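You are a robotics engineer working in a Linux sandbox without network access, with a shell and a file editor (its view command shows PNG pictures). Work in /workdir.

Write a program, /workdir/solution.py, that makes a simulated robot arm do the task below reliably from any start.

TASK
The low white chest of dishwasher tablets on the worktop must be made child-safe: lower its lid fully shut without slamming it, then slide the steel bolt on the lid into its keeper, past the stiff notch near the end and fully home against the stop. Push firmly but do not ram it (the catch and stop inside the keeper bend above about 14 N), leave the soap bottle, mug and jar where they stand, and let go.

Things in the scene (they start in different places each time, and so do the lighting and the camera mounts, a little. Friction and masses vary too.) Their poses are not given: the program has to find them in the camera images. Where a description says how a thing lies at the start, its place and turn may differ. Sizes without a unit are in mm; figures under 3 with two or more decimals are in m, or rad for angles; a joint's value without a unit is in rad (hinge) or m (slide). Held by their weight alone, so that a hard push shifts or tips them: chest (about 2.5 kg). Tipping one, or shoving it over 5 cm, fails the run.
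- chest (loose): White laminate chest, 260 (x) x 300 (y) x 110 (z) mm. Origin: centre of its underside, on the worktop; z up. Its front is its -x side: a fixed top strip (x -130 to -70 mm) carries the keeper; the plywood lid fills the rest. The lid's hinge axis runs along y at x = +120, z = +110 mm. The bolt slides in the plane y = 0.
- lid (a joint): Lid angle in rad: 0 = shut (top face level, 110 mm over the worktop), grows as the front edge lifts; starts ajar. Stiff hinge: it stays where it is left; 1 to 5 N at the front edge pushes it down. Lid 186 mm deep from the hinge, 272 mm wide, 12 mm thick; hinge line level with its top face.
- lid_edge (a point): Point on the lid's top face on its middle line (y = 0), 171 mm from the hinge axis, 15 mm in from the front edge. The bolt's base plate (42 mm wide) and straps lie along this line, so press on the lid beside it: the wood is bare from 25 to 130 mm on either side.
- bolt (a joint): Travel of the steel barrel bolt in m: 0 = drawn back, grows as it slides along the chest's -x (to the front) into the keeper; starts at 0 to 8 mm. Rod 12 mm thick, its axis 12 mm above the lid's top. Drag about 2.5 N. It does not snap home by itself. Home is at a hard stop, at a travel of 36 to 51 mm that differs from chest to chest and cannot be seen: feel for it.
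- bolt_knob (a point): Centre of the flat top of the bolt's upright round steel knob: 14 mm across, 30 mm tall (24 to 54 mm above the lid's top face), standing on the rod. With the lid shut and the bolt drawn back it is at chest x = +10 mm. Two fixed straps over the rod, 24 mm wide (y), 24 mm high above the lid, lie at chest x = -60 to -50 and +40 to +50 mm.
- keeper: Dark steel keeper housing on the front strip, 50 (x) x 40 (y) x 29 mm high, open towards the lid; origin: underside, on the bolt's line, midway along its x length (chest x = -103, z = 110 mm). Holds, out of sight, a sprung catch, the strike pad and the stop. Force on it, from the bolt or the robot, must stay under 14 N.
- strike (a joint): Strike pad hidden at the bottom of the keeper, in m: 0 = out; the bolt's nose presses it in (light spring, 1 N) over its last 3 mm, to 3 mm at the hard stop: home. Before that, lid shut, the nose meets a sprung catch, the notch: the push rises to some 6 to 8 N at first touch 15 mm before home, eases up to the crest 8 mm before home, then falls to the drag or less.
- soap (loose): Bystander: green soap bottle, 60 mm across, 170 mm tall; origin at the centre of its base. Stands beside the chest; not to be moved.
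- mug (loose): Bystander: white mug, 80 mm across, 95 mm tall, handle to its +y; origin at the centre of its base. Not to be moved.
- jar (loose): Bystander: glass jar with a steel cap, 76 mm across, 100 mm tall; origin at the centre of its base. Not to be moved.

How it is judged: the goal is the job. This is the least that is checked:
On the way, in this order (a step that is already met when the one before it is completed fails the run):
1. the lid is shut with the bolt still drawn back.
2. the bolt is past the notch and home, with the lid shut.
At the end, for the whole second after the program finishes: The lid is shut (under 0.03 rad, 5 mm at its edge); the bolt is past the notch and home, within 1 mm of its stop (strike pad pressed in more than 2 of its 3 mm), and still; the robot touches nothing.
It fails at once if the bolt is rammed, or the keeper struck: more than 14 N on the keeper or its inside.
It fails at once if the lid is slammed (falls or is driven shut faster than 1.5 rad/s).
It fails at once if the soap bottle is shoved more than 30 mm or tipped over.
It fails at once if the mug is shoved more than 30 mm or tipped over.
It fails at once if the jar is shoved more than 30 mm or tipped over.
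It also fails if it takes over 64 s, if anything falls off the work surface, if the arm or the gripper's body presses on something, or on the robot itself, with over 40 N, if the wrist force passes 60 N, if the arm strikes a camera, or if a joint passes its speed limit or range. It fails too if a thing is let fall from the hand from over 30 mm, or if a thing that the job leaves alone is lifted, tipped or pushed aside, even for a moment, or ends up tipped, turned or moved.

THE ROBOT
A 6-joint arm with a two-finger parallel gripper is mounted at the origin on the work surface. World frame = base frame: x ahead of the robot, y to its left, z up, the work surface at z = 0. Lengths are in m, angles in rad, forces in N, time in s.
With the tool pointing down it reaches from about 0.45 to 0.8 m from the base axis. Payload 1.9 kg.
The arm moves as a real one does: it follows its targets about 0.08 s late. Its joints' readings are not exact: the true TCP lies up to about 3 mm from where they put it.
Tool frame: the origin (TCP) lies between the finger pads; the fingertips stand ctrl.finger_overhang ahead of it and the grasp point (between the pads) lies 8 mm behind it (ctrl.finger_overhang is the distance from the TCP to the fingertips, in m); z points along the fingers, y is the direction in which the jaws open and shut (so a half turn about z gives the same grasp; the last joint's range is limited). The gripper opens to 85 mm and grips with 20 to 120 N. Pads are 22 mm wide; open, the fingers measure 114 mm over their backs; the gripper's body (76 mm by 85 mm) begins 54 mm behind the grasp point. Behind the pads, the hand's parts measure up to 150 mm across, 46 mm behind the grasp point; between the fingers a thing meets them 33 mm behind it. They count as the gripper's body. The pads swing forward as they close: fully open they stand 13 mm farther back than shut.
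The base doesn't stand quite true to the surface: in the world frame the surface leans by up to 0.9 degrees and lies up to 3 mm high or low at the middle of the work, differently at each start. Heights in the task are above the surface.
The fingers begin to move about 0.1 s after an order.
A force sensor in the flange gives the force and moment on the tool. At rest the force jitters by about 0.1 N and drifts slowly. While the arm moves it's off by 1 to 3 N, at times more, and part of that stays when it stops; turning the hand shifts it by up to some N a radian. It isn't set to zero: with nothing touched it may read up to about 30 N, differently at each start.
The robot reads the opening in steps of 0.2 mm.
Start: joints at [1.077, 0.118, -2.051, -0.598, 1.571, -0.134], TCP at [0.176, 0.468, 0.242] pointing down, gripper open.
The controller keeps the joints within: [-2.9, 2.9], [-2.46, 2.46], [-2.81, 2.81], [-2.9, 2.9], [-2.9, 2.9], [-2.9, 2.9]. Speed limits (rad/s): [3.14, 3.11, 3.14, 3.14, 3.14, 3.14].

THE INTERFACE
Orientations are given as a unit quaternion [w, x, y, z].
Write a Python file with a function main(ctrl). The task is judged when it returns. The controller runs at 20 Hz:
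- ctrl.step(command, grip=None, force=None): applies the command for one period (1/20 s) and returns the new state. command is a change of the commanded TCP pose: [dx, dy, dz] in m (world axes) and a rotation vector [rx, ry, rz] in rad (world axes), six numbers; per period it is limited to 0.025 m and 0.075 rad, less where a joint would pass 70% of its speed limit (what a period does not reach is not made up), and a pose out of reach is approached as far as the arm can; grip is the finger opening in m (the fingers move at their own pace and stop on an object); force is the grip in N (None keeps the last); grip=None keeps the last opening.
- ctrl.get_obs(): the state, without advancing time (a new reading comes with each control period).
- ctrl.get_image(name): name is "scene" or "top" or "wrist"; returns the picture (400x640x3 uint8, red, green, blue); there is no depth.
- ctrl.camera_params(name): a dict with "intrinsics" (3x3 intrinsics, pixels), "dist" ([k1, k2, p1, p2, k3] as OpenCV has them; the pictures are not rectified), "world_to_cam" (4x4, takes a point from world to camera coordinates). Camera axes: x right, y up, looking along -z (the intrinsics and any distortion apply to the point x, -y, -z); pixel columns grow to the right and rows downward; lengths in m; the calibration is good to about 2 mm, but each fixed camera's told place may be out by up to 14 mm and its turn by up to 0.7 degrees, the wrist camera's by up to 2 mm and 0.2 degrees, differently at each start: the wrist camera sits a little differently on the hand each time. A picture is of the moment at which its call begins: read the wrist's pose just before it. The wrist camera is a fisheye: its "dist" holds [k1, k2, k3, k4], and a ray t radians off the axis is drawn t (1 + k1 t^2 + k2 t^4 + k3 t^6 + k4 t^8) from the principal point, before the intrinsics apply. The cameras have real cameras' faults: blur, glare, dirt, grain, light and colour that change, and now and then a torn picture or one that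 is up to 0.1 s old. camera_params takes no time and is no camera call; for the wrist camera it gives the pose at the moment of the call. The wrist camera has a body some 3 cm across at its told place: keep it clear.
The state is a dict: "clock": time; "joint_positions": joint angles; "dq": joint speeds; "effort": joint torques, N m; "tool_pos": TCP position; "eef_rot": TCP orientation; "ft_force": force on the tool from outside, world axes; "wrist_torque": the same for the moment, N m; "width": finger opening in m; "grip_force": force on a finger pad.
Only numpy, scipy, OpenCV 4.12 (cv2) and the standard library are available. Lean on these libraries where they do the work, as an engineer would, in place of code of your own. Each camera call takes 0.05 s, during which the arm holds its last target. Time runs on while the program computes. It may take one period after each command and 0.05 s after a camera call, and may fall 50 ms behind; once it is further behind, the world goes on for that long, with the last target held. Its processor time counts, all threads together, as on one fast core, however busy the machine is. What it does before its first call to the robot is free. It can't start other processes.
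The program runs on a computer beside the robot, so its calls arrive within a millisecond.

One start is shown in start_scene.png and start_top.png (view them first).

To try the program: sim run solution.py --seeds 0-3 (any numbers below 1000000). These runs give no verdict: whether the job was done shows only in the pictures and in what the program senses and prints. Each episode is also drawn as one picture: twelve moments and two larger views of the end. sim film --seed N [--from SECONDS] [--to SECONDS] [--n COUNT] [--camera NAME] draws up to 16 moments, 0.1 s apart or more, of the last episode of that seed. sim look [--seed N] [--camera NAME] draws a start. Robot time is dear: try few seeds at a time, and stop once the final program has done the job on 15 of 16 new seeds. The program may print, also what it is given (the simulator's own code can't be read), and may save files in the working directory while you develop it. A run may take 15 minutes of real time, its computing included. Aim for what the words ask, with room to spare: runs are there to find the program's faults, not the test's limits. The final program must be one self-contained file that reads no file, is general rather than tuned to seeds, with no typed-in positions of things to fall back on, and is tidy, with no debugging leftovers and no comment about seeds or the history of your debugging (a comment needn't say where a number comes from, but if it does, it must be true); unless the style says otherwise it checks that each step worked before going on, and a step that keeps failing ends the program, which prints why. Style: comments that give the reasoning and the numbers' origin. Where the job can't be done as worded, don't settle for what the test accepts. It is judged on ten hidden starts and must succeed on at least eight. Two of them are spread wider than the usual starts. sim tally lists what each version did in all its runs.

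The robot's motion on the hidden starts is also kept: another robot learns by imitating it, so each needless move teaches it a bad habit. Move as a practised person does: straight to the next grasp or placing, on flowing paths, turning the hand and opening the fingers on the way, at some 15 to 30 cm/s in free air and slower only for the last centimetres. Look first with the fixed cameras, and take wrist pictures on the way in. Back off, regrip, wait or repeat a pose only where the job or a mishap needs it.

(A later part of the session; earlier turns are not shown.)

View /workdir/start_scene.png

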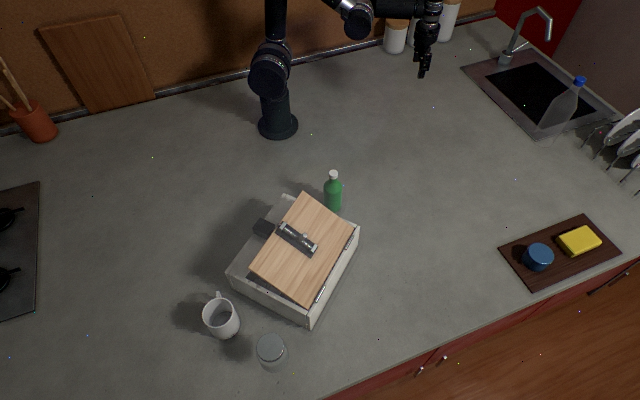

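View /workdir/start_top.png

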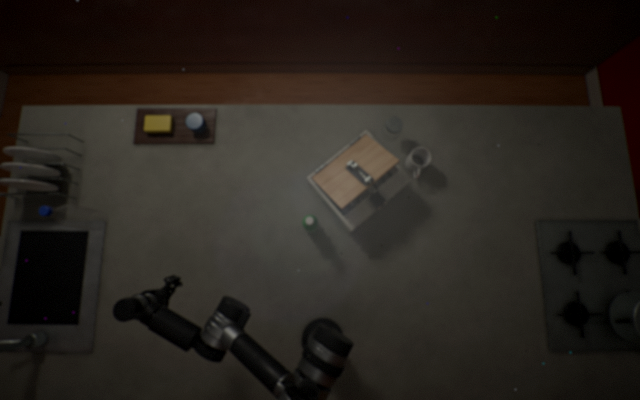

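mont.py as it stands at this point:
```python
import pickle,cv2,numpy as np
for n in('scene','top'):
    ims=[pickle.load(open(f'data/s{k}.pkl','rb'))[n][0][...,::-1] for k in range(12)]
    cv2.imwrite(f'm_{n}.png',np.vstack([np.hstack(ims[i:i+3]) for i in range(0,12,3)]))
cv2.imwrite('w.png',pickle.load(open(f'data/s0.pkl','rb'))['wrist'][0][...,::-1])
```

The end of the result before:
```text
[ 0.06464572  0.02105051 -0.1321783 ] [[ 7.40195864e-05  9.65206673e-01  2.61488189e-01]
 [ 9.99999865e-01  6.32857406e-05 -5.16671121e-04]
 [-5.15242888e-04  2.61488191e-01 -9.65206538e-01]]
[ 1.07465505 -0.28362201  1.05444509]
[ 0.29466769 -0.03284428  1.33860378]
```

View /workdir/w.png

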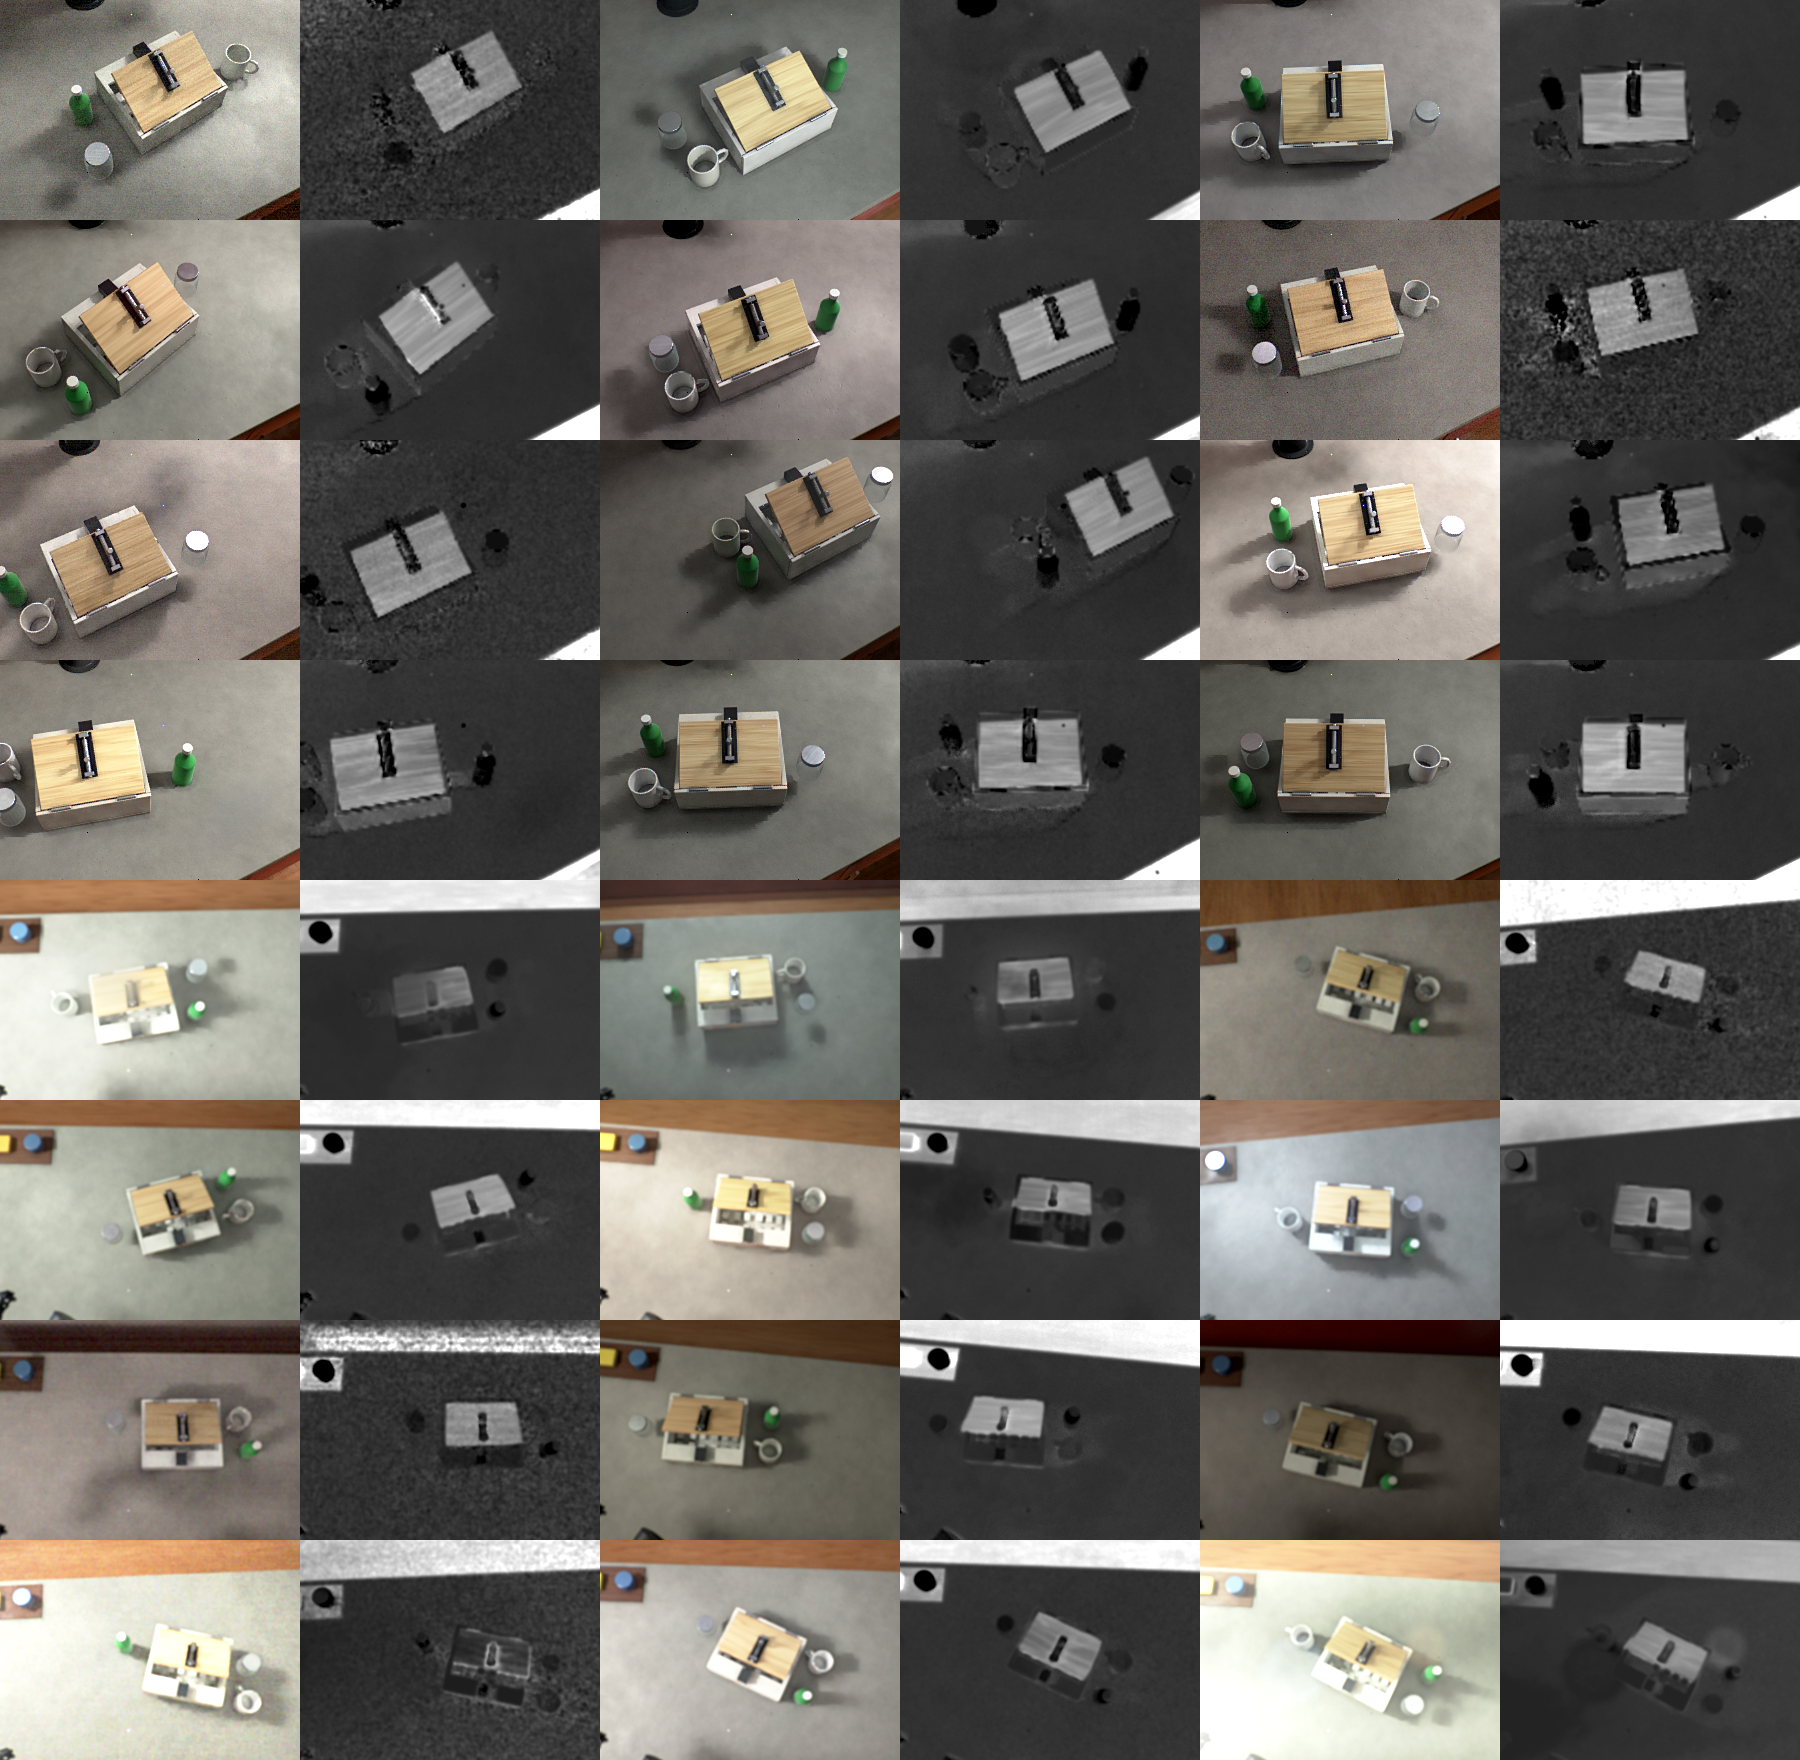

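```bash
cd /workdir; cat > vis.py <<'E'
import cv2
import numpy as np
from scipy.optimize import least_squares
from scipy.spatial.transform import Rotation
cv2.setNumThreads(1)
HINGE = np.array([0.120, 0.0, 0.110])
LID_DEPTH, LID_HALF, LID_THICK = 0.186, 0.136, 0.012

class Chest:
    def __init__(self, p):
        self.p = np.array(p, float)   # x y z yaw angle
        c, s = np.cos(p[3]), np.sin(p[3])
        self.rot = np.array([[c, -s, 0], [s, c, 0], [0, 0, 1]])
    def body(self, pts):
        return np.asarray(pts) @ self.rot.T + self.p[:3]
    def lid(self, pts, angle=None):
        a = self.p[4] if angle is None else angle
        c, s = np.cos(a), np.sin(a)
        return self.body(np.asarray(pts) @ np.array([[-c, 0, s], [0, 1, 0], [s, 0, c]]) + HINGE)

class View:
    def __init__(self, params, image, fisheye):
        self.K, self.dist = params['intrinsics'], params['dist']
        T = np.diag([1., -1, -1, 1]) @ params['world_to_cam']
        self.R, self.t = T[:3, :3], T[:3, 3]
        self.eye = -self.R.T @ self.t
        self.fisheye = fisheye
        self.rgb = cv2.GaussianBlur(image, (0, 0), 0.8).astype(np.float32)
        r, b = self.rgb[..., 0], self.rgb[..., 2]
        self.wood = (r - b) / (r + b + 20)
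    def project(self, pts):
        cam = (np.asarray(pts).reshape(-1, 3) @ self.R.T + self.t)
        cam[:, 2] = np.maximum(cam[:, 2], 1e-3)
        f = cv2.fisheye.projectPoints if self.fisheye else cv2.projectPoints
        return f(cam[None], np.zeros(3), np.zeros(3), self.K, self.dist)[0].reshape(-1, 2)
    def on_plane(self, px, z):
        f = cv2.fisheye.undistortPoints if self.fisheye else cv2.undistortPoints
        n = f(np.asarray(px, float).reshape(-1, 1, 2), self.K, self.dist).reshape(-1, 2)
        rays = np.c_[n, np.ones(len(n))] @ self.R
        return self.eye + rays * ((z - self.eye[2]) / rays[:, 2:])

def sample(img, px):
    px = np.asarray(px, np.float32)
    if px.ndim == 2: return sample(img, px[None])[0]
    return cv2.remap(img, px, None, cv2.INTER_LINEAR, borderMode=cv2.BORDER_REPLICATE)

def grid(ds, ys, h=0.0):
    return np.array([(d, y, h) for d in ds for y in ys])
CORNERS = np.array([(0, -LID_HALF, 0), (0, LID_HALF, 0), (LID_DEPTH, LID_HALF, 0), (LID_DEPTH, -LID_HALF, 0)])
BARE = grid(np.linspace(.015, .17, 6), [-.12, -.08, -.045, .045, .08, .12])
PLATE = grid(np.linspace(.125, .175, 6), [-.01, .01])
AROUND = np.vstack([grid([-.02, .206], np.linspace(-.12, .12, 8)), grid(np.linspace(.01, .18, 6), [-.16, .16])])

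def match(view, chest):
    bare, plate, around = (sample(view.wood, view.project(chest.lid(q))) for q in (BARE, PLATE, AROUND))
    cut = (np.median(bare) + np.median(around)) / 2
    if np.median(bare) - np.median(around) < 0.03: return 0.0
    return 0.45 * np.mean(bare > cut) + 0.45 * np.mean(around < cut) + 0.1 * np.mean(plate < cut)

def find_lid(view):
    work = view.project([(x, y, 0) for x in np.linspace(.35, .75, 9) for y in np.linspace(-.4, .4, 17)])
    wood = cv2.GaussianBlur(view.wood, (0, 0), 1.2) - np.median(sample(view.wood, work))
    best = (0.0, None)
    for level in (0.12, 0.07, 0.18, 0.04):
        mask = cv2.morphologyEx((wood > level).astype(np.uint8), cv2.MORPH_OPEN, np.ones((5, 5)))
        for c in cv2.findContours(mask, cv2.RETR_EXTERNAL, cv2.CHAIN_APPROX_SIMPLE)[0]:
            hull = cv2.convexHull(c)
            if cv2.contourArea(c) < 800 or len(hull) < 4: continue
            quad = cv2.approxPolyN(hull.astype(np.float32), 4).reshape(-1, 2)
            flat = view.on_plane(quad, 0.15)
            area = cv2.contourArea(flat[:, :2].astype(np.float32), True)
            if not (0.025 < abs(area) < 0.08 and 0.3 < np.hypot(*flat.mean(0)[:2]) < 1.0): continue
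            if area < 0: quad, flat = quad[::-1], flat[::-1]
            for k in range(4):
                q, f = np.roll(quad, k, 0), np.roll(flat, k, 0)
                if np.linalg.norm(f[1] - f[0]) < 0.85 * np.linalg.norm(f[2] - f[1]): continue
                back = f[:2].mean(0) - f[2:].mean(0)
                full = lambda v: Chest([v[0], v[1], 0, v[2], v[3]])
                fit = least_squares(lambda v: np.r_[(view.project(full(v).lid(CORNERS)) - q).ravel(), (v[3] - .45) / .1],
                                    [*f.mean(0)[:2], np.arctan2(back[1], back[0]), 0.45], method='lm', xtol=1e-3, ftol=1e-3)
                score = match(view, full(fit.x)) - 0.005 * np.sqrt(fit.cost)
                if score > best[0]: best = (score, full(fit.x))
        if best[0] > 0.93: break
    return best

def outline(view, chest):
    """points, and outward nudges"""
    ds, ys = np.linspace(.012, .174, 14), np.r_[np.linspace(-.125, -.035, 9), np.linspace(.035, .125, 9)]
    pts, outs = [], []
    for side, out in ((grid([0], ys), (-1, 0, 0)), (grid([LID_DEPTH], ys), (1, 0, 0)),
                      (grid(ds, [-LID_HALF]), (0, -1, 0)), (grid(ds, [LID_HALF]), (0, 1, 0))):
        w = chest.lid(side)
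        if (view.eye - w[0]) @ (chest.lid(side[0] + out) - w[0]) > 0:
            side[:, 2] = -np.minimum(LID_THICK, side[:, 0] * np.tan(max(chest.p[4], 0)))
        pts.append(side); outs.append(np.tile(out, (len(side), 1)))
    return np.vstack(pts), np.vstack(outs)

def edges(view, chest, reach, shift=0):
    pts, outs = outline(view, chest)
    px = view.project(chest.lid(pts))
    along = view.project(chest.lid(pts + 1e-3 * np.cross(outs, (0, 0, 1)))) - px
    n = along[:, ::-1] * (1, -1); n /= np.linalg.norm(n, axis=1, keepdims=True)
    n *= np.sign(np.sum(n * (view.project(chest.lid(pts + 1e-3 * outs)) - px), 1))[:, None]
    px = px + shift
    offs = np.arange(-reach - 3, reach + 3.1, 0.5)
    tang = n[:, ::-1] * (1, -1)
    prof = np.mean([sample(view.wood, px[:, None] + n[:, None] * offs[None, :, None] + k * tang[:, None]) for k in (-1.5, 0, 1.5)], 0)
    level = np.median(sample(view.wood, view.project(chest.lid(BARE)) + shift))
    prof = np.minimum(prof, level)
    ker = np.r_[np.ones(6), 0, -np.ones(6)] / 6
    drop = cv2.filter2D(prof, -1, ker[None])[:, 6:-6]
    i = drop.argmax(1)
    strength = drop.max(1)
    hit = px + n * offs[6:-6][i][:, None]
    h, w = view.wood.shape
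    ok = (strength > max(0.02, 0.35 * np.percentile(strength, 75))) & (i > 0) & (i < drop.shape[1] - 1) & (hit > 4).all(1) & (hit < (w - 5, h - 5)).all(1)
    return pts[ok], hit[ok], n[ok]

def refine(views, chest, sigma, reaches, slack=0.0):
    p0 = chest.p.copy(); sigma = np.asarray(sigma)
    v = np.zeros(5 + (2 * len(views) if slack else 0))
    shifts = lambda v: slack * v[5:].reshape(-1, 2) if slack else np.zeros((len(views), 2))
    for reach in reaches:
        found = [edges(w, Chest(p0 + v[:5] * sigma), reach, s) for w, s in zip(views, shifts(v))]
        def res(v):
            c = Chest(p0 + v[:5] * sigma)
            return np.concatenate([np.sum((w.project(c.lid(p)) + s - h) * n, 1) for w, s, (p, h, n) in zip(views, shifts(v), found) if len(p)])
        scale = max(1.0, reach / 5)
        v = least_squares(lambda v: np.r_[np.sqrt(2) * (lambda r: np.sign(r) * np.sqrt(np.log1p((r / scale) ** 2) / 2))(res(v)) * 0.7, v], v, method='lm', xtol=1e-2, ftol=1e-2).x
    return Chest(p0 + v[:5] * sigma), np.sum(np.abs(res(v)) < 1.5) / (64 * len(views)), shifts(v)

def draw(im, view, chest, shift=0, k=1, col=(0,0,255)):
    pts, _ = outline(view, chest)
    for u in view.project(chest.lid(pts)) + shift:
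        cv2.circle(im, tuple(int(round(a)) for a in (u + .5) * k - .5), 1, col, -1)
E
cat > t2.py <<'E'
from vis import *
import pickle,time
ims=[]
for k in range(12):
    d=pickle.load(open(f'data/s{k}.pkl','rb'))
    t=time.process_time()
    vs=[View(d[n+'_p'],d[n][0],False) for n in('scene','top')]
    s,c=find_lid(vs[0]); s2,c2=find_lid(vs[1]);t1=time.process_time()
    c3,q,sh=refine(vs,c,[.03,.03,.002,.1,.2],[12,6,3],4)
    print(k,round(s,2),c.p.round(3),round(s2,2),c2 and c2.p.round(3),c3.p.round(3),round(q,2),sh.round(1).ravel(),round(t1-t,3),round(time.process_time()-t1,3))
    for n,v,s in zip(('scene','top'),vs,sh):
        im=cv2.resize(d[n][0][...,::-1],None,fx=2,fy=2);draw(im,v,c3,s,2)
        u=(v.project(c3.body([0,0,.1]))[0]*2).astype(int)
        ims.append(im[u[1]-150:u[1]+150,u[0]-150:u[0]+150])
cv2.imwrite('w.png',np.vstack([np.hstack(ims[i:i+6]) for i in range(0,24,6)]))
E
python3 t2.py
```

View /workdir/w.png

```text
0 0.98 [0.513 0.056 0.    0.141 0.467] 0.93 [0.542 0.043 0.    0.166 0.421] [0.528 0.044 0.001 0.151 0.509] 0.94 [ 2.3 -5.4 -0.7 -3.5] 0.032 0.022
1 0.99 [0.596 0.048 0.    0.038 0.384] 0.96 [0.575 0.068 0.    0.038 0.326] [0.59  0.051 0.001 0.041 0.368] 1.0 [ 0.6  2.  -4.6  3.7] 0.019 0.021
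2 0.99 [ 0.578 -0.056  0.    -0.378  0.413] 0.96 [ 0.594 -0.065  0.    -0.383  0.528] [ 0.572 -0.055 -0.001 -0.373  0.576] 1.0 [ 0.2  2.7  2.4 -6.2] 0.024 0.019
3 0.94 [ 0.555 -0.069  0.     0.257  0.496] 0.97 [ 0.554 -0.079  0.     0.291  0.497] [ 0.547 -0.067  0.     0.289  0.552] 1.0 [ 1.2  3.   2.5 -2. ] 0.018 0.016
4 0.99 [ 0.57   0.008  0.    -0.014  0.624] 0.93 [ 0.574  0.006  0.    -0.018  0.602] [ 0.574  0.005 -0.    -0.01   0.682] 0.96 [ 0.5 -1.5  0.6  0.3] 0.022 0.018
5 0.99 [ 0.54  -0.029  0.    -0.146  0.52 ] 0.97 [ 0.538 -0.021  0.    -0.192  0.427] [ 0.542 -0.025 -0.    -0.179  0.493] 0.98 [-0.2 -0.3 -1.   1. ] 0.023 0.017
6 0.99 [ 0.58  -0.126  0.     0.017  0.289] 0.97 [ 0.567 -0.134  0.     0.033  0.421] [ 0.576 -0.131 -0.     0.032  0.371] 0.99 [2.1 0.9 0.7 0.5] 0.018 0.018
7 0.99 [0.552 0.198 0.    0.021 0.517] 0.94 [0.561 0.186 0.    0.036 0.507] [0.554 0.191 0.001 0.03  0.552] 0.98 [ 2.1 -1.5  1.9 -1.9] 0.026 0.019
8 0.99 [ 0.542  0.052  0.    -0.242  0.418] 0.96 [ 0.521  0.053  0.    -0.212  0.53 ] [ 0.525  0.058 -0.002 -0.216  0.526] 0.97 [0.2 5.9 1.9 0.1] 0.028 0.016
9 0.99 [ 0.515 -0.145  0.    -0.249  0.497] 0.52 [0.778 0.55  0.    0.039 0.329] [ 0.512 -0.145  0.    -0.254  0.578] 0.69 [ 0.8  1.1 -1.9  4.9] 0.022 0.018
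10 0.99 [ 0.552 -0.028  0.    -0.415  0.326] 0.97 [ 0.541 -0.04   0.    -0.415  0.278] [ 0.554 -0.035  0.001 -0.42   0.321] 1.0 [ 2.1 -1.9  1.2  2.7] 0.033 0.018
11 0.99 [ 0.522 -0.047  0.    -0.4    0.432] 0.95 [ 0.517 -0.033  0.    -0.422  0.568] [ 0.514 -0.036 -0.001 -0.41   0.637] 0.91 [-1.8  4.3 -0.5 -0.7] 0.025 0.017
```

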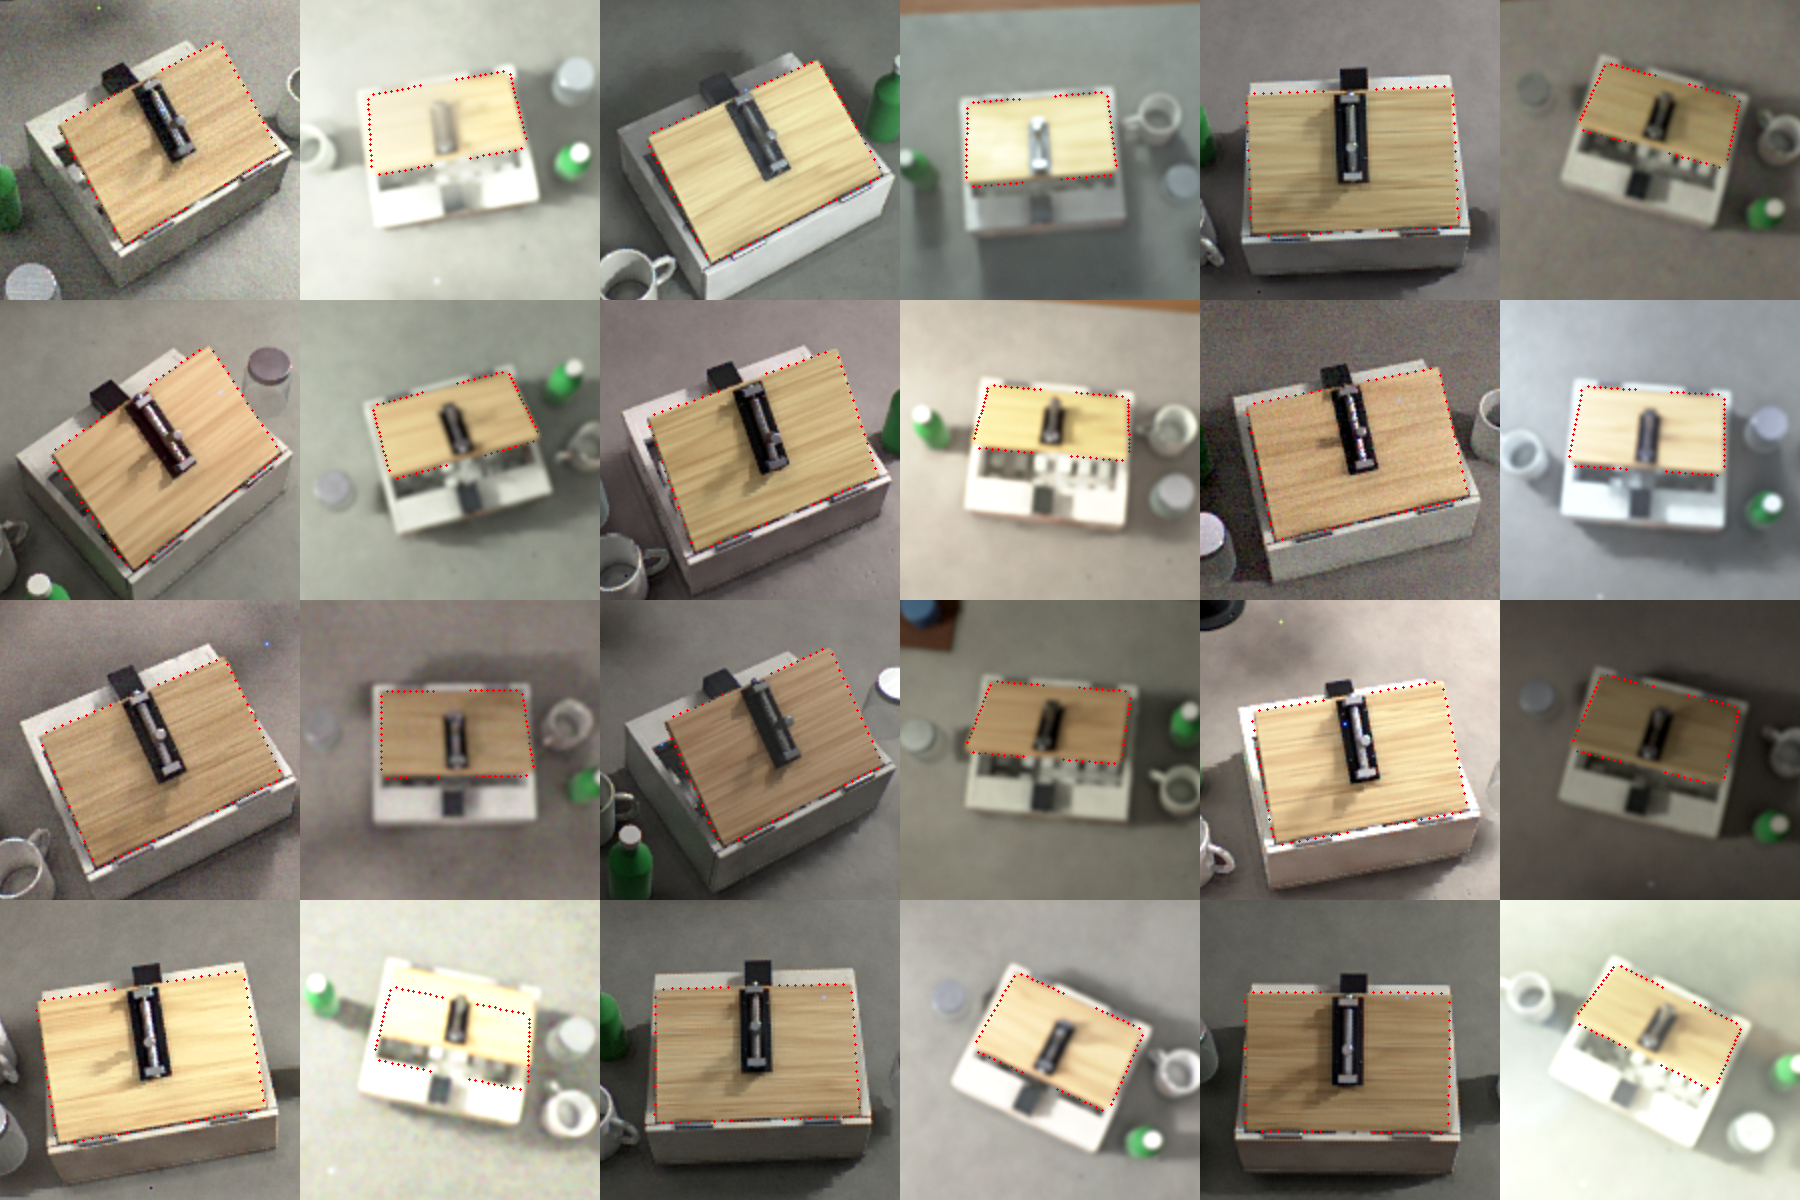

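```bash
cd /workdir; mkdir -p ex; cat vis.py > ex1.py; cat >> ex1.py <<'E'
import pickle,os
def main(ctrl):
    log=[];pics=[]
    o=ctrl.get_obs(); pos=o['tool_pos'].copy(); rot=Rotation.from_quat(o['eef_rot'],scalar_first=True)
    st={'pos':pos,'rot':rot,'tag':''}
    def step(p,r):
        o=ctrl.step(np.r_[p-st['pos'],(r*st['rot'].inv()).as_rotvec()],grip=0.0,force=40)
        st['pos']=np.array(p);st['rot']=r;log.append((st['tag'],np.array(p),o));return o
    def pic():
        p=ctrl.camera_params('wrist');o=ctrl.get_obs();pics.append((st['tag'],p,ctrl.get_image('wrist'),o))
    vs=[View(ctrl.camera_params(n),ctrl.get_image(n),False) for n in('scene','top')]
    s,c=find_lid(vs[0]); c,q,_=refine(vs,c,[.03,.03,.002,.1,.2],[12,6,3],4); print(c.p,q)
    c0=c
    down=lambda c:Rotation.from_matrix(c.rot@np.diag([1,-1,-1]))
    def tcp(c,a): return c.lid([.155,.055,0],a)+c.rot@[.011,0,.011]
    def move(p,r,n,lift=0,shots=()):
        p0,r0=st['pos'],st['rot']
        for i in range(1,n+1):
            u=i/n;u=u*u*(3-2*u)
            step(p0+(p-p0)*u+[0,0,lift*4*u*(1-u)],Rotation.from_rotvec((r*r0.inv()).as_rotvec()*u)*r0)
            if i in shots: pic()
    st['tag']='go'
    a=c.p[4]+.3
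    move(tcp(c,a),down(c),55,.03,(25,32,39,46,55))
    for i in range(5): step(st['pos'],st['rot'])
    pic()
    c,q,_=refine([View(pics[-1][1],pics[-1][2],True)],c,[.02,.02,.003,.05,.1],[24,12,5,3]); print(c.p,q)
    if q<.5: c=c0
    move(tcp(c,a),down(c),8)
    for i in range(5): o=step(st['pos'],st['rot'])
    f0=o['ft_force'].copy()
    st['tag']='press'
    while a>-.1:
        a-=.025 if a>.1 else .003
        o=step(tcp(c,a),down(c))
        if (o['ft_force']-f0)[2]>12: break
    st['tag']='hold'
    for i in range(5): step(st['pos'],st['rot'])
    pic()
    st['tag']='up'
    move(st['pos']+[0,0,.034],down(c),10); pic()
    move(c.body([.04,.055,.155]),down(c),12); pic()
    pickle.dump(dict(log=log,pics=pics,c0=c0.p,c=c.p),open('ex/e%d.pkl'%len(os.listdir('ex')),'wb'))
E
sim run ex1.py --seeds 4; cat > t3.py <<'E'
from vis import *
import pickle,sys
d=pickle.load(open(sys.argv[1],'rb'))
np.set_printoptions(suppress=True,linewidth=200)
f0=d['log'][0][2]['ft_force']
for t,p,o in d['log']: print(t,round(o['clock'],2),(p*1e3).round(1),((o['tool_pos']-p)*1e3).round(2),(o['ft_force']-f0).round(2),round(o['width'],4))
ims=[]
for t,p,im,o in d['pics']:
    v=View(p,im,True);im=im[...,::-1].copy();c=Chest(d['c'])
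    if t!='go':c.p[4]=0
    draw(im,v,c);ims.append(im)
cv2.imwrite('w.png',np.vstack([np.hstack(ims[i:i+3]) for i in range(0,9,3)]))
E
python3 t3.py ex/e0.pkl; ls pics
```

View /workdir/w.png

```text
seed 4: ran (10.0 s)
  peaks (forces smoothed over 0.04 s; joint_speed as a share of its limit): {'wrist_N': 19.53, 'joint_speed': 0.21}
  printed:
    [ 5.74332515e-01  6.38518252e-03 -2.30641840e-04 -1.11365395e-02
      6.90553149e-01] 1.0
    [ 0.58410136  0.00582858 -0.00188746 -0.00980961  0.68434603] 0.8125
seed 4 drawn, picture: /workdir/pics/film_13_4.png
1 run
go 0.15 [176.3 467.4 241.9] [-0.44  0.4  -0.13] [0. 0. 0.] 0.0854
go 0.2 [177.6 466.2 242.3] [-1.72  1.57 -0.5 ] [ 0.02  0.05 -0.43] 0.0854
go 0.25 [179.7 464.3 242.9] [-3.36  3.32 -0.95] [-0.51  0.68 -0.12] 0.0799
go 0.3 [182.6 461.6 243.7] [-4.56  5.24 -0.85] [ 0.59  0.11 -0.03] 0.0731
go 0.35 [186.3 458.3 244.7] [-5.66  6.55 -0.88] [-0.34  0.89 -0.25] 0.0663
go 0.4 [190.6 454.3 245.9] [-6.75  7.3  -1.17] [-0.51  1.24  0.03] 0.059
go 0.45 [195.7 449.7 247.3] [-7.73  7.9  -1.44] [-0.33  2.02 -0.08] 0.0516
go 0.5 [201.4 444.5 248.8] [-8.59  8.52 -1.62] [ 0.29  1.39 -0.04] 0.044
go 0.55 [207.8 438.7 250.4] [-9.36  9.16 -1.72] [-1.27  1.04 -1.31] 0.0361
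go 0.6 [214.7 432.3 252.1] [-10.12   9.88  -1.77] [ 0.4   0.71 -0.23] 0.0281
go 0.65 [222.2 425.5 253.9] [-10.9   10.64  -1.8 ] [ 0.05  1.26 -0.12] 0.0202
go 0.7 [230.2 418.1 255.7] [-11.68  11.39  -1.83] [-0.56  0.83 -0.24] 0.0122
go 0.75 [238.7 410.3 257.5] [-12.45  12.11  -1.85] [-0.79  2.16 -0.13] 0.0047
go 0.8 [247.7 402.1 259.4] [-13.18  12.78  -1.84] [0.6  1.51 0.72] 0.0002
go 0.85 [257.2 393.5 261.3] [-13.87  13.41  -1.79] [-0.37  2.73 -0.19] 0.0
go 0.9 [267.  384.5 263.1] [-14.51  14.    -1.7 ] [ 1.25  1.96 -0.93] 0.0
go 0.95 [277.2 375.2 264.8] [-15.1   14.54  -1.58] [ 0.2   1.31 -1.56] 0.0
go 1.0 [287.7 365.6 266.5] [-15.64  15.03  -1.42] [-0.04  1.74 -0.76] 0.0
go 1.05 [298.5 355.6 268.1] [-16.15  15.46  -1.28] [0.46 3.14 0.96] 0.0
go 1.1 [309.7 345.5 269.6] [-16.82  15.66  -1.47] [-0.05  2.12  0.68] 0.0
go 1.15 [321.  335.1 271. ] [-17.72  15.59  -2.12] [-0.18  2.02  1.02] 0.0
go 1.2 [332.6 324.5 272.2] [-18.74  15.39  -3.01] [-1.    1.66 -1.33] 0.0
go 1.25 [344.3 313.8 273.3] [-19.39  15.45  -3.32] [-0.18  2.24 -0.01] 0.0
go 1.3 [356.2 303.  274.2] [-19.73  15.68  -2.84] [-0.52  2.9  -0.  ] 0.0
go 1.35 [368.2 292.  275. ] [-19.93  15.93  -1.46] [-0.07  2.27 -0.34] 0.0
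go 1.45 [380.2 281.  275.5] [-13.42  10.32   0.76] [ 0.2   3.02 -0.26] 0.0
go 1.5 [392.4 269.9 276. ] [-18.25  14.46   0.62] [-0.73  3.25 -1.72] 0.0
go 1.55 [404.5 258.8 276.2] [-20.32  16.2    0.72] [-1.39  2.7  -0.66] 0.0
go 1.6 [416.6 247.7 276.2] [-20.7  16.7   1.1] [-0.84  2.59  0.05] 0.0
go 1.65 [428.7 236.7 276.1] [-20.53  16.71   1.51] [-0.88  1.5  -0.01] 0.0
go 1.7 [440.7 225.7 275.8] [-20.3   16.56   1.83] [-0.44  2.93 -0.97] 0.0
go 1.75 [452.6 214.8 275.4] [-20.12  16.34   2.08] [ 0.56  1.68 -0.11] 0.0
go 1.85 [464.3 204.1 274.7] [-13.43  10.04   1.55] [ 0.1   4.12 -0.12] 0.0
go 1.9 [475.9 193.5 274. ] [-18.08  13.93   1.81] [-1.43  5.06  0.31] 0.0
go 1.95 [487.2 183.2 273. ] [-19.83  15.45   2.36] [-1.42  4.29  0.99] 0.0
go 2.0 [498.3 173.  272. ] [-19.84  15.62   2.82] [-0.24  3.46  0.83] 0.0
go 2.05 [509.2 163.1 270.8] [-19.34  15.25   2.99] [-0.35  4.18  0.53] 0.0
go 2.1 [519.7 153.5 269.5] [-18.82  14.71   2.98] [-0.88  3.33  0.68] 0.0
go 2.15 [529.9 144.1 268.2] [-18.31  14.14   2.97] [-0.6   5.5   0.06] 0.0
go 2.25 [539.7 135.2 266.7] [-11.92   8.32   1.76] [-0.29  4.48 -0.49] 0.0
go 2.3 [549.1 126.5 265.3] [-15.4   11.64   2.44] [-1.24  4.91 -0.76] 0.0
go 2.35 [558.1 118.3 263.7] [-16.19  12.83   3.34] [ 0.55  4.75 -0.79] 0.0
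go 2.4 [566.7 110.5 262.2] [-15.37  12.69   3.99] [ 0.5   4.24 -0.93] 0.0
go 2.45 [574.7 103.2 260.7] [-14.13  11.99   4.25] [0.52 3.93 0.77] 0.0
go 2.5 [582.2  96.3 259.2] [-13.04  11.13   4.16] [ 1.    3.74 -0.76] 0.0
go 2.55 [589.1  90.  257.8] [-12.19  10.23   3.86] [ 0.    3.59 -0.22] 0.0
go 2.65 [595.5  84.2 256.4] [-7.34  5.64  2.32] [0.12 4.67 0.64] 0.0
go 2.7 [601.2  79.  255.1] [-9.34  7.49  2.72] [-0.31  5.35 -0.48] 0.0
go 2.75 [606.2  74.3 254. ] [-9.27  7.82  3.2 ] [0.01 4.79 0.21] 0.0
go 2.8 [610.6  70.3 252.9] [-7.87  7.13  3.37] [0.23 4.58 0.37] 0.0
go 2.85 [614.2  67.  252.1] [-6.25  5.99  2.98] [ 0.6   5.11 -0.35] 0.0
go 2.9 [617.1  64.4 251.3] [-4.85  4.74  2.24] [0.73 4.77 0.46] 0.0
go 2.95 [619.2  62.4 250.8] [-3.61  3.5   1.45] [ 0.65  5.09 -0.13] 0.0
go 3.0 [620.5  61.3 250.5] [-2.39  2.28  0.83] [ 0.53  4.77 -0.68] 0.0
go 3.05 [621.   60.9 250.4] [-1.11  1.09  0.41] [ 0.42  4.52 -0.97] 0.0
go 3.15 [621.   60.9 250.4] [0.05 0.11 0.3 ] [0.2  5.32 0.26] 0.0
go 3.2 [621.   60.9 250.4] [0.06 0.11 0.3 ] [ 0.08  5.08 -0.23] 0.0
go 3.25 [621.   60.9 250.4] [0.06 0.11 0.3 ] [ 0.03  5.43 -0.1 ] 0.0
go 3.3 [621.   60.9 250.4] [0.06 0.11 0.31] [0.3  5.21 0.52] 0.0
go 3.35 [621.   60.9 250.4] [0.06 0.12 0.31] [0.34 5.74 0.37] 0.0
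go 3.45 [621.4  60.8 250.3] [-0.36  0.14  0.39] [0.62 5.06 0.24] 0.0
go 3.5 [622.5  60.8 250.1] [-1.31  0.2   0.77] [ 0.57  5.32 -0.11] 0.0
go 3.55 [624.   60.7 249.9] [-2.17  0.27  1.37] [ 0.11  5.21 -0.12] 0.0
go 3.6 [625.8  60.6 249.6] [-2.59  0.35  1.82] [1.09 5.33 0.11] 0.0
go 3.65 [627.6  60.5 249.3] [-2.62  0.42  1.91] [ 0.66  5.74 -0.81] 0.0
go 3.7 [629.1  60.5 249. ] [-2.32  0.48  1.67] [-0.13  4.81 -0.07] 0.0
go 3.75 [630.2  60.4 248.8] [-1.71  0.52  1.23] [0.25 5.34 0.24] 0.0
go 3.8 [630.7  60.4 248.7] [-0.79  0.53  0.74] [0.23 5.11 0.03] 0.0
go 3.85 [630.7  60.4 248.7] [-0.    0.52  0.34] [0.43 5.34 0.17] 0.0
go 3.9 [630.7  60.4 248.7] [0.23 0.52 0.17] [ 0.4   5.54 -0.45] 0.0
go 3.95 [630.7  60.4 248.7] [0.22 0.52 0.17] [ 0.16  5.41 -0.21] 0.0
go 4.0 [630.7  60.4 248.7] [0.22 0.52 0.17] [ 0.4   5.23 -0.26] 0.0
go 4.05 [630.7  60.4 248.7] [0.22 0.52 0.16] [ 0.56  5.09 -0.13] 0.0
press 4.1 [627.4  60.4 246.6] [3.43 0.49 2.32] [0.48 5.35 0.  ] 0.0
press 4.15 [624.3  60.4 244.3] [5.5  0.46 3.33] [0.39 4.4  0.22] 0.0
press 4.2 [621.2  60.5 242. ] [6.04 0.46 3.24] [ 1.85  4.52 -0.08] 0.0
press 4.25 [618.1  60.5 239.6] [5.49 0.46 2.7 ] [ 0.76  4.71 -0.63] 0.0
press 4.3 [615.2  60.5 237.1] [4.83 0.47 2.35] [ 1.02  4.1  -1.34] 0.0
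press 4.35 [612.2  60.6 234.6] [4.55 0.47 2.45] [ 0.28  4.7  -0.36] 0.0
press 4.4 [609.4  60.6 232. ] [4.5  0.47 2.74] [0.23 5.29 0.13] 0.0
press 4.45 [606.6  60.6 229.3] [4.46 0.47 2.98] [ 0.31  4.79 -0.14] 0.0
press 4.5 [603.9  60.6 226.5] [4.37 0.47 3.14] [ 1.25  5.13 -0.35] 0.0
press 4.55 [601.2  60.7 223.7] [4.26 0.47 3.25] [ 0.72  5.52 -0.36] 0.0
press 4.6 [598.7  60.7 220.8] [4.14 0.47 3.36] [ 0.51  5.19 -0.57] 0.0
press 4.65 [596.2  60.7 217.8] [4.06 0.47 3.58] [ 1.33  5.06 -0.01] 0.0
press 4.7 [593.7  60.7 214.8] [3.94 0.47 3.88] [0.52 4.68 0.3 ] 0.0
press 4.75 [591.4  60.8 211.7] [3.93 0.46 4.4 ] [3.42 4.64 1.46] 0.0
press 4.8 [589.1  60.8 208.6] [4.18 0.37 5.18] [4.92 5.07 0.95] -0.0
press 4.85 [586.9  60.8 205.4] [4.14 0.31 5.59] [5.03 6.02 1.28] -0.0
press 4.9 [584.8  60.8 202.2] [3.9  0.27 5.7 ] [5.76 5.98 0.2 ] -0.0
press 4.95 [582.7  60.8 198.9] [3.6  0.23 5.86] [3.86 5.65 0.5 ] -0.0
press 5.0 [580.8  60.9 195.5] [3.39 0.18 6.35] [4.64 6.02 0.18] -0.0
press 5.05 [578.9  60.9 192.1] [3.28 0.14 7.15] [4.46 5.62 0.28] -0.0
press 5.1 [577.1  60.9 188.7] [3.27 0.11 8.09] [4.48 5.87 0.51] -0.0
press 5.15 [575.4  60.9 185.2] [3.26 0.11 8.52] [4.04 6.07 1.19] -0.0
press 5.2 [573.8  60.9 181.7] [3.07 0.11 8.33] [2.72 4.48 2.19] -0.0
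press 5.25 [572.3  60.9 178.1] [2.7  0.11 7.74] [0.97 4.61 2.59] -0.0
press 5.3 [570.9  61.  174.5] [2.32 0.11 7.11] [0.22 5.02 2.83] -0.0
press 5.35 [569.5  61.  170.9] [2.01 0.11 6.62] [-1.24  3.89  2.29] -0.0
press 5.4 [568.3  61.  167.2] [1.8  0.11 6.32] [-0.89  4.97  3.1 ] -0.0
press 5.45 [567.1  61.  163.5] [1.65 0.11 6.15] [-1.09  3.92  2.16] -0.0
press 5.5 [566.1  61.  159.8] [1.53 0.11 6.07] [-1.06  3.75  3.11] 0.0
press 5.55 [565.1  61.  156. ] [1.42 0.11 6.04] [-1.48  4.42  2.7 ] 0.0
press 5.6 [564.2  61.  152.3] [1.31 0.11 6.03] [-1.13  4.84  2.42] 0.0
press 5.65 [563.4  61.  148.5] [1.19 0.11 6.04] [-1.02  3.75  2.24] 0.0
press 5.7 [562.8  61.  144.7] [1.06 0.11 6.04] [-0.45  3.66  3.18] 0.0
press 5.75 [562.2  61.  140.8] [0.93 0.06 6.05] [-1.23  4.73  2.36] 0.0
press 5.8 [561.7  61.1 137. ] [0.81 0.06 6.07] [-0.9   4.05  2.7 ] 0.0
press 5.85 [561.3  61.1 133.1] [0.68 0.06 6.09] [-1.15  3.76  2.4 ] 0.0
press 5.9 [561.2  61.1 132.7] [0.23 0.06 2.77] [-0.32  3.93  1.8 ] 0.0
press 5.95 [561.2  61.1 132.2] [-0.18  0.07  0.5 ] [1.75 3.9  0.42] 0.0
press 6.0 [561.2  61.1 131.7] [-0.21  0.08 -0.05] [1.74 4.5  0.7 ] 0.0
press 6.05 [561.1  61.1 131.3] [-0.05  0.08  0.35] [-0.15  4.89  0.8 ] 0.0
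press 6.1 [561.1  61.1 130.8] [0.07 0.09 0.88] [ 0.63  5.27 -0.37] 0.0
press 6.15 [561.   61.1 130.3] [0.19 0.09 1.27] [-0.04  4.97  0.43] 0.0
press 6.2 [561.   61.1 129.9] [0.24 0.09 1.49] [-0.69  5.06  1.64] 0.0
press 6.25 [561.   61.1 129.4] [0.24 0.09 1.54] [-0.88  4.74  2.2 ] 0.0
press 6.3 [561.   61.1 129. ] [0.23 0.08 1.5 ] [-1.1   4.5   2.31] 0.0
press 6.35 [560.9  61.1 128.5] [0.22 0.08 1.44] [-1.33  3.69  2.23] 0.0
press 6.4 [560.9  61.1 128. ] [0.22 0.08 1.38] [-0.95  3.73  2.58] 0.0
press 6.45 [560.9  61.1 127.6] [0.21 0.08 1.34] [-0.82  4.62  1.87] 0.0
press 6.5 [560.8  61.1 127.1] [0.21 0.08 1.3 ] [-0.85  4.64  1.91] 0.0
press 6.55 [560.8  61.1 126.6] [0.2  0.08 1.29] [-0.82  4.39  2.12] 0.0
press 6.6 [560.8  61.1 126.2] [0.2  0.08 1.27] [-0.67  4.84  2.53] 0.0
press 6.65 [560.8  61.1 125.7] [0.2  0.08 1.26] [-0.58  4.09  2.32] 0.0
press 6.7 [560.8  61.1 125.2] [0.2  0.08 1.26] [-0.12  3.91  1.71] 0.0
press 6.75 [560.7  61.1 124.8] [0.19 0.08 1.25] [0.04 4.36 1.96] 0.0
press 6.8 [560.7  61.1 124.3] [0.19 0.08 1.25] [-0.18  4.7   2.1 ] 0.0
press 6.85 [560.7  61.1 123.8] [0.19 0.08 1.25] [-0.03  4.63  1.97] 0.0
press 6.9 [560.7  61.1 123.4] [0.18 0.08 1.24] [0.52 4.43 1.84] 0.0
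press 6.95 [560.7  61.1 122.9] [0.18 0.08 1.24] [0.07 4.4  2.19] 0.0
press 7.0 [560.7  61.1 122.5] [0.18 0.08 1.24] [-0.05  3.86  1.66] 0.0
press 7.05 [560.7  61.1 122. ] [0.18 0.08 1.24] [-0.38  4.54  2.16] 0.0
press 7.1 [560.7  61.1 121.5] [0.18 0.07 1.24] [-0.33  3.99  2.24] 0.0
press 7.15 [560.7  61.1 121.1] [0.17 0.08 1.24] [0.14 3.96 2.09] 0.0
press 7.2 [560.6  61.1 120.6] [0.29 0.08 1.47] [-10.13   3.86  13.77] 0.0
hold 7.25 [560.6  61.1 120.6] [0.37 0.08 1.45] [-10.53   4.35  15.86] 0.0
hold 7.3 [560.6  61.1 120.6] [0.4  0.09 1.45] [-10.59   4.29  15.55] 0.0
hold 7.35 [560.6  61.1 120.6] [0.41 0.09 1.46] [-11.     4.4   15.47] 0.0
hold 7.4 [560.6  61.1 120.6] [0.41 0.09 1.45] [-10.77   4.36  15.52] 0.0
hold 7.45 [560.6  61.1 120.6] [0.4  0.09 1.45] [-11.17   4.23  15.35] 0.0
up 7.55 [560.6  61.1 121.5] [0.41 0.08 0.5 ] [-11.01   4.4   15.36] 0.0
up 7.6 [560.6  61.1 124.1] [ 0.41  0.09 -2.08] [-10.74   4.42  15.21] 0.0
up 7.65 [560.6  61.1 127.9] [ 0.14  0.07 -5.7 ] [3.23 5.08 1.65] 0.0
up 7.7 [560.6  61.1 132.6] [-1.38  0.09 -9.86] [ 1.12  5.   -0.87] 0.0
up 7.75 [560.6  61.1 137.6] [ -2.71   0.11 -12.49] [ 0.8   5.42 -1.75] 0.0
up 7.8 [560.6  61.1 142.6] [ -2.64   0.11 -12.44] [ 1.36  4.78 -1.13] 0.0
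up 7.85 [560.6  61.1 147.2] [ -1.87   0.11 -10.85] [0.89 5.03 0.17] 0.0
up 7.9 [560.6  61.1 151.1] [-1.27  0.1  -8.84] [0.75 5.82 0.15] 0.0
up 7.95 [560.6  61.1 153.6] [-0.95  0.1  -6.53] [ 0.46  6.35 -0.13] 0.0
up 8.0 [560.6  61.1 154.6] [-0.63  0.1  -3.54] [ 0.56  6.17 -0.12] 0.0
up 8.1 [561.9  61.  154.6] [-1.2   0.1   0.23] [ 0.15  4.75 -0.16] 0.0
up 8.15 [565.4  61.  154.5] [-4.17  0.14  0.7 ] [-0.16  4.91 -0.46] 0.0
up 8.2 [570.6  61.  154.4] [-7.28  0.17  1.67] [ 0.05  5.25 -0.53] 0.0
up 8.25 [577.2  60.9 154.2] [-9.51  0.19  2.45] [-0.24  5.17  0.97] 0.0
up 8.3 [584.7  60.8 154. ] [-10.97   0.2    2.79] [-0.35  5.96  0.72] 0.0
up 8.35 [592.6  60.7 153.9] [-11.82   0.2    2.82] [ 0.2   5.45 -0.27] 0.0
up 8.4 [600.6  60.7 153.7] [-12.04   0.2    2.7 ] [-0.38  5.42 -0.68] 0.0
up 8.45 [608.   60.6 153.5] [-11.58   0.19   2.54] [-0.6   4.73 -0.39] 0.0
up 8.5 [614.6  60.5 153.3] [-10.39   0.18   2.41] [-0.61  4.9  -0.53] 0.0
up 8.55 [619.9  60.5 153.2] [-8.5   0.15  2.28] [ 0.5   4.57 -0.63] 0.0
up 8.6 [623.4  60.4 153.1] [-5.91  0.13  2.14] [ 0.56  4.53 -0.7 ] 0.0
up 8.65 [624.6  60.4 153.1] [-2.61  0.09  1.98] [ 1.33  4.5  -0.33] 0.0
film_13_4.png
```

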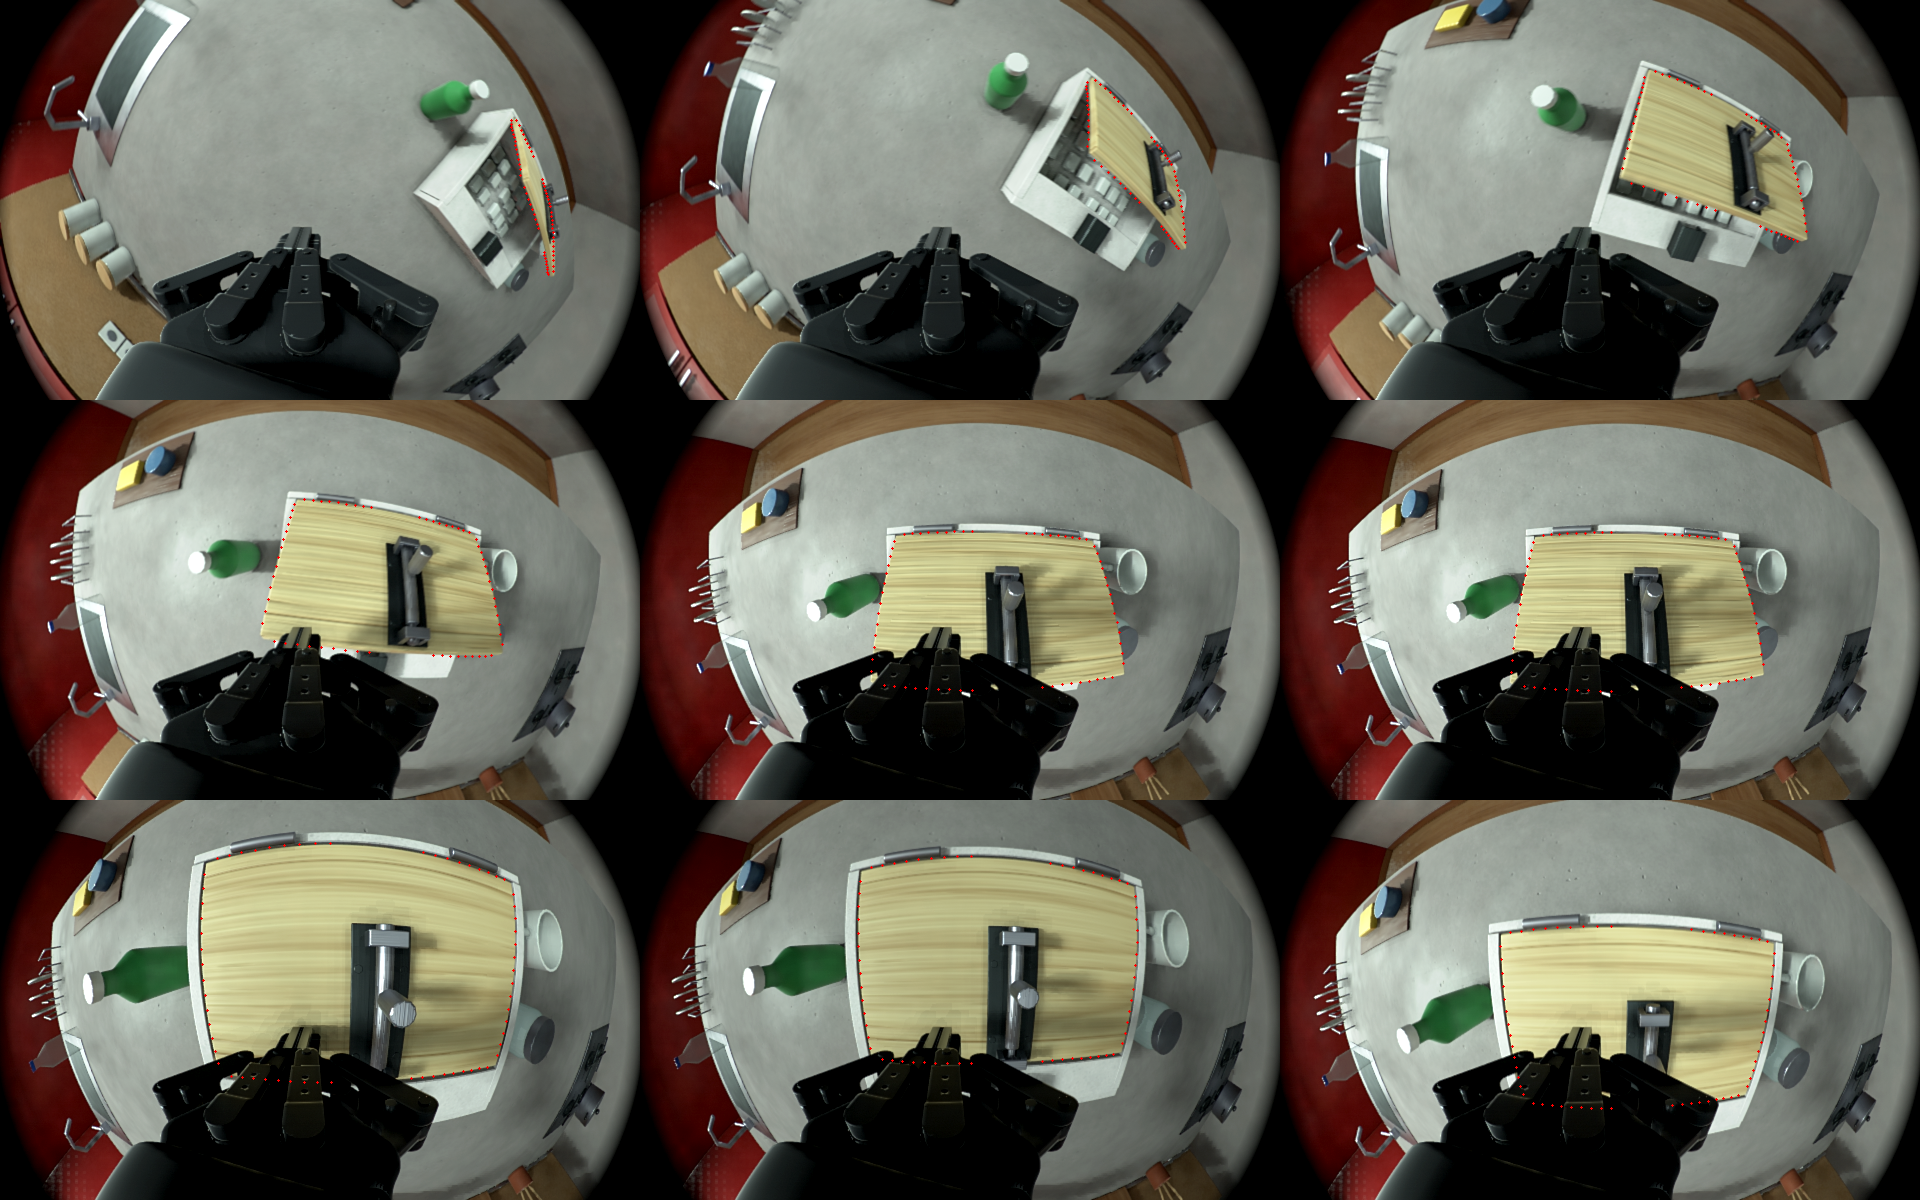

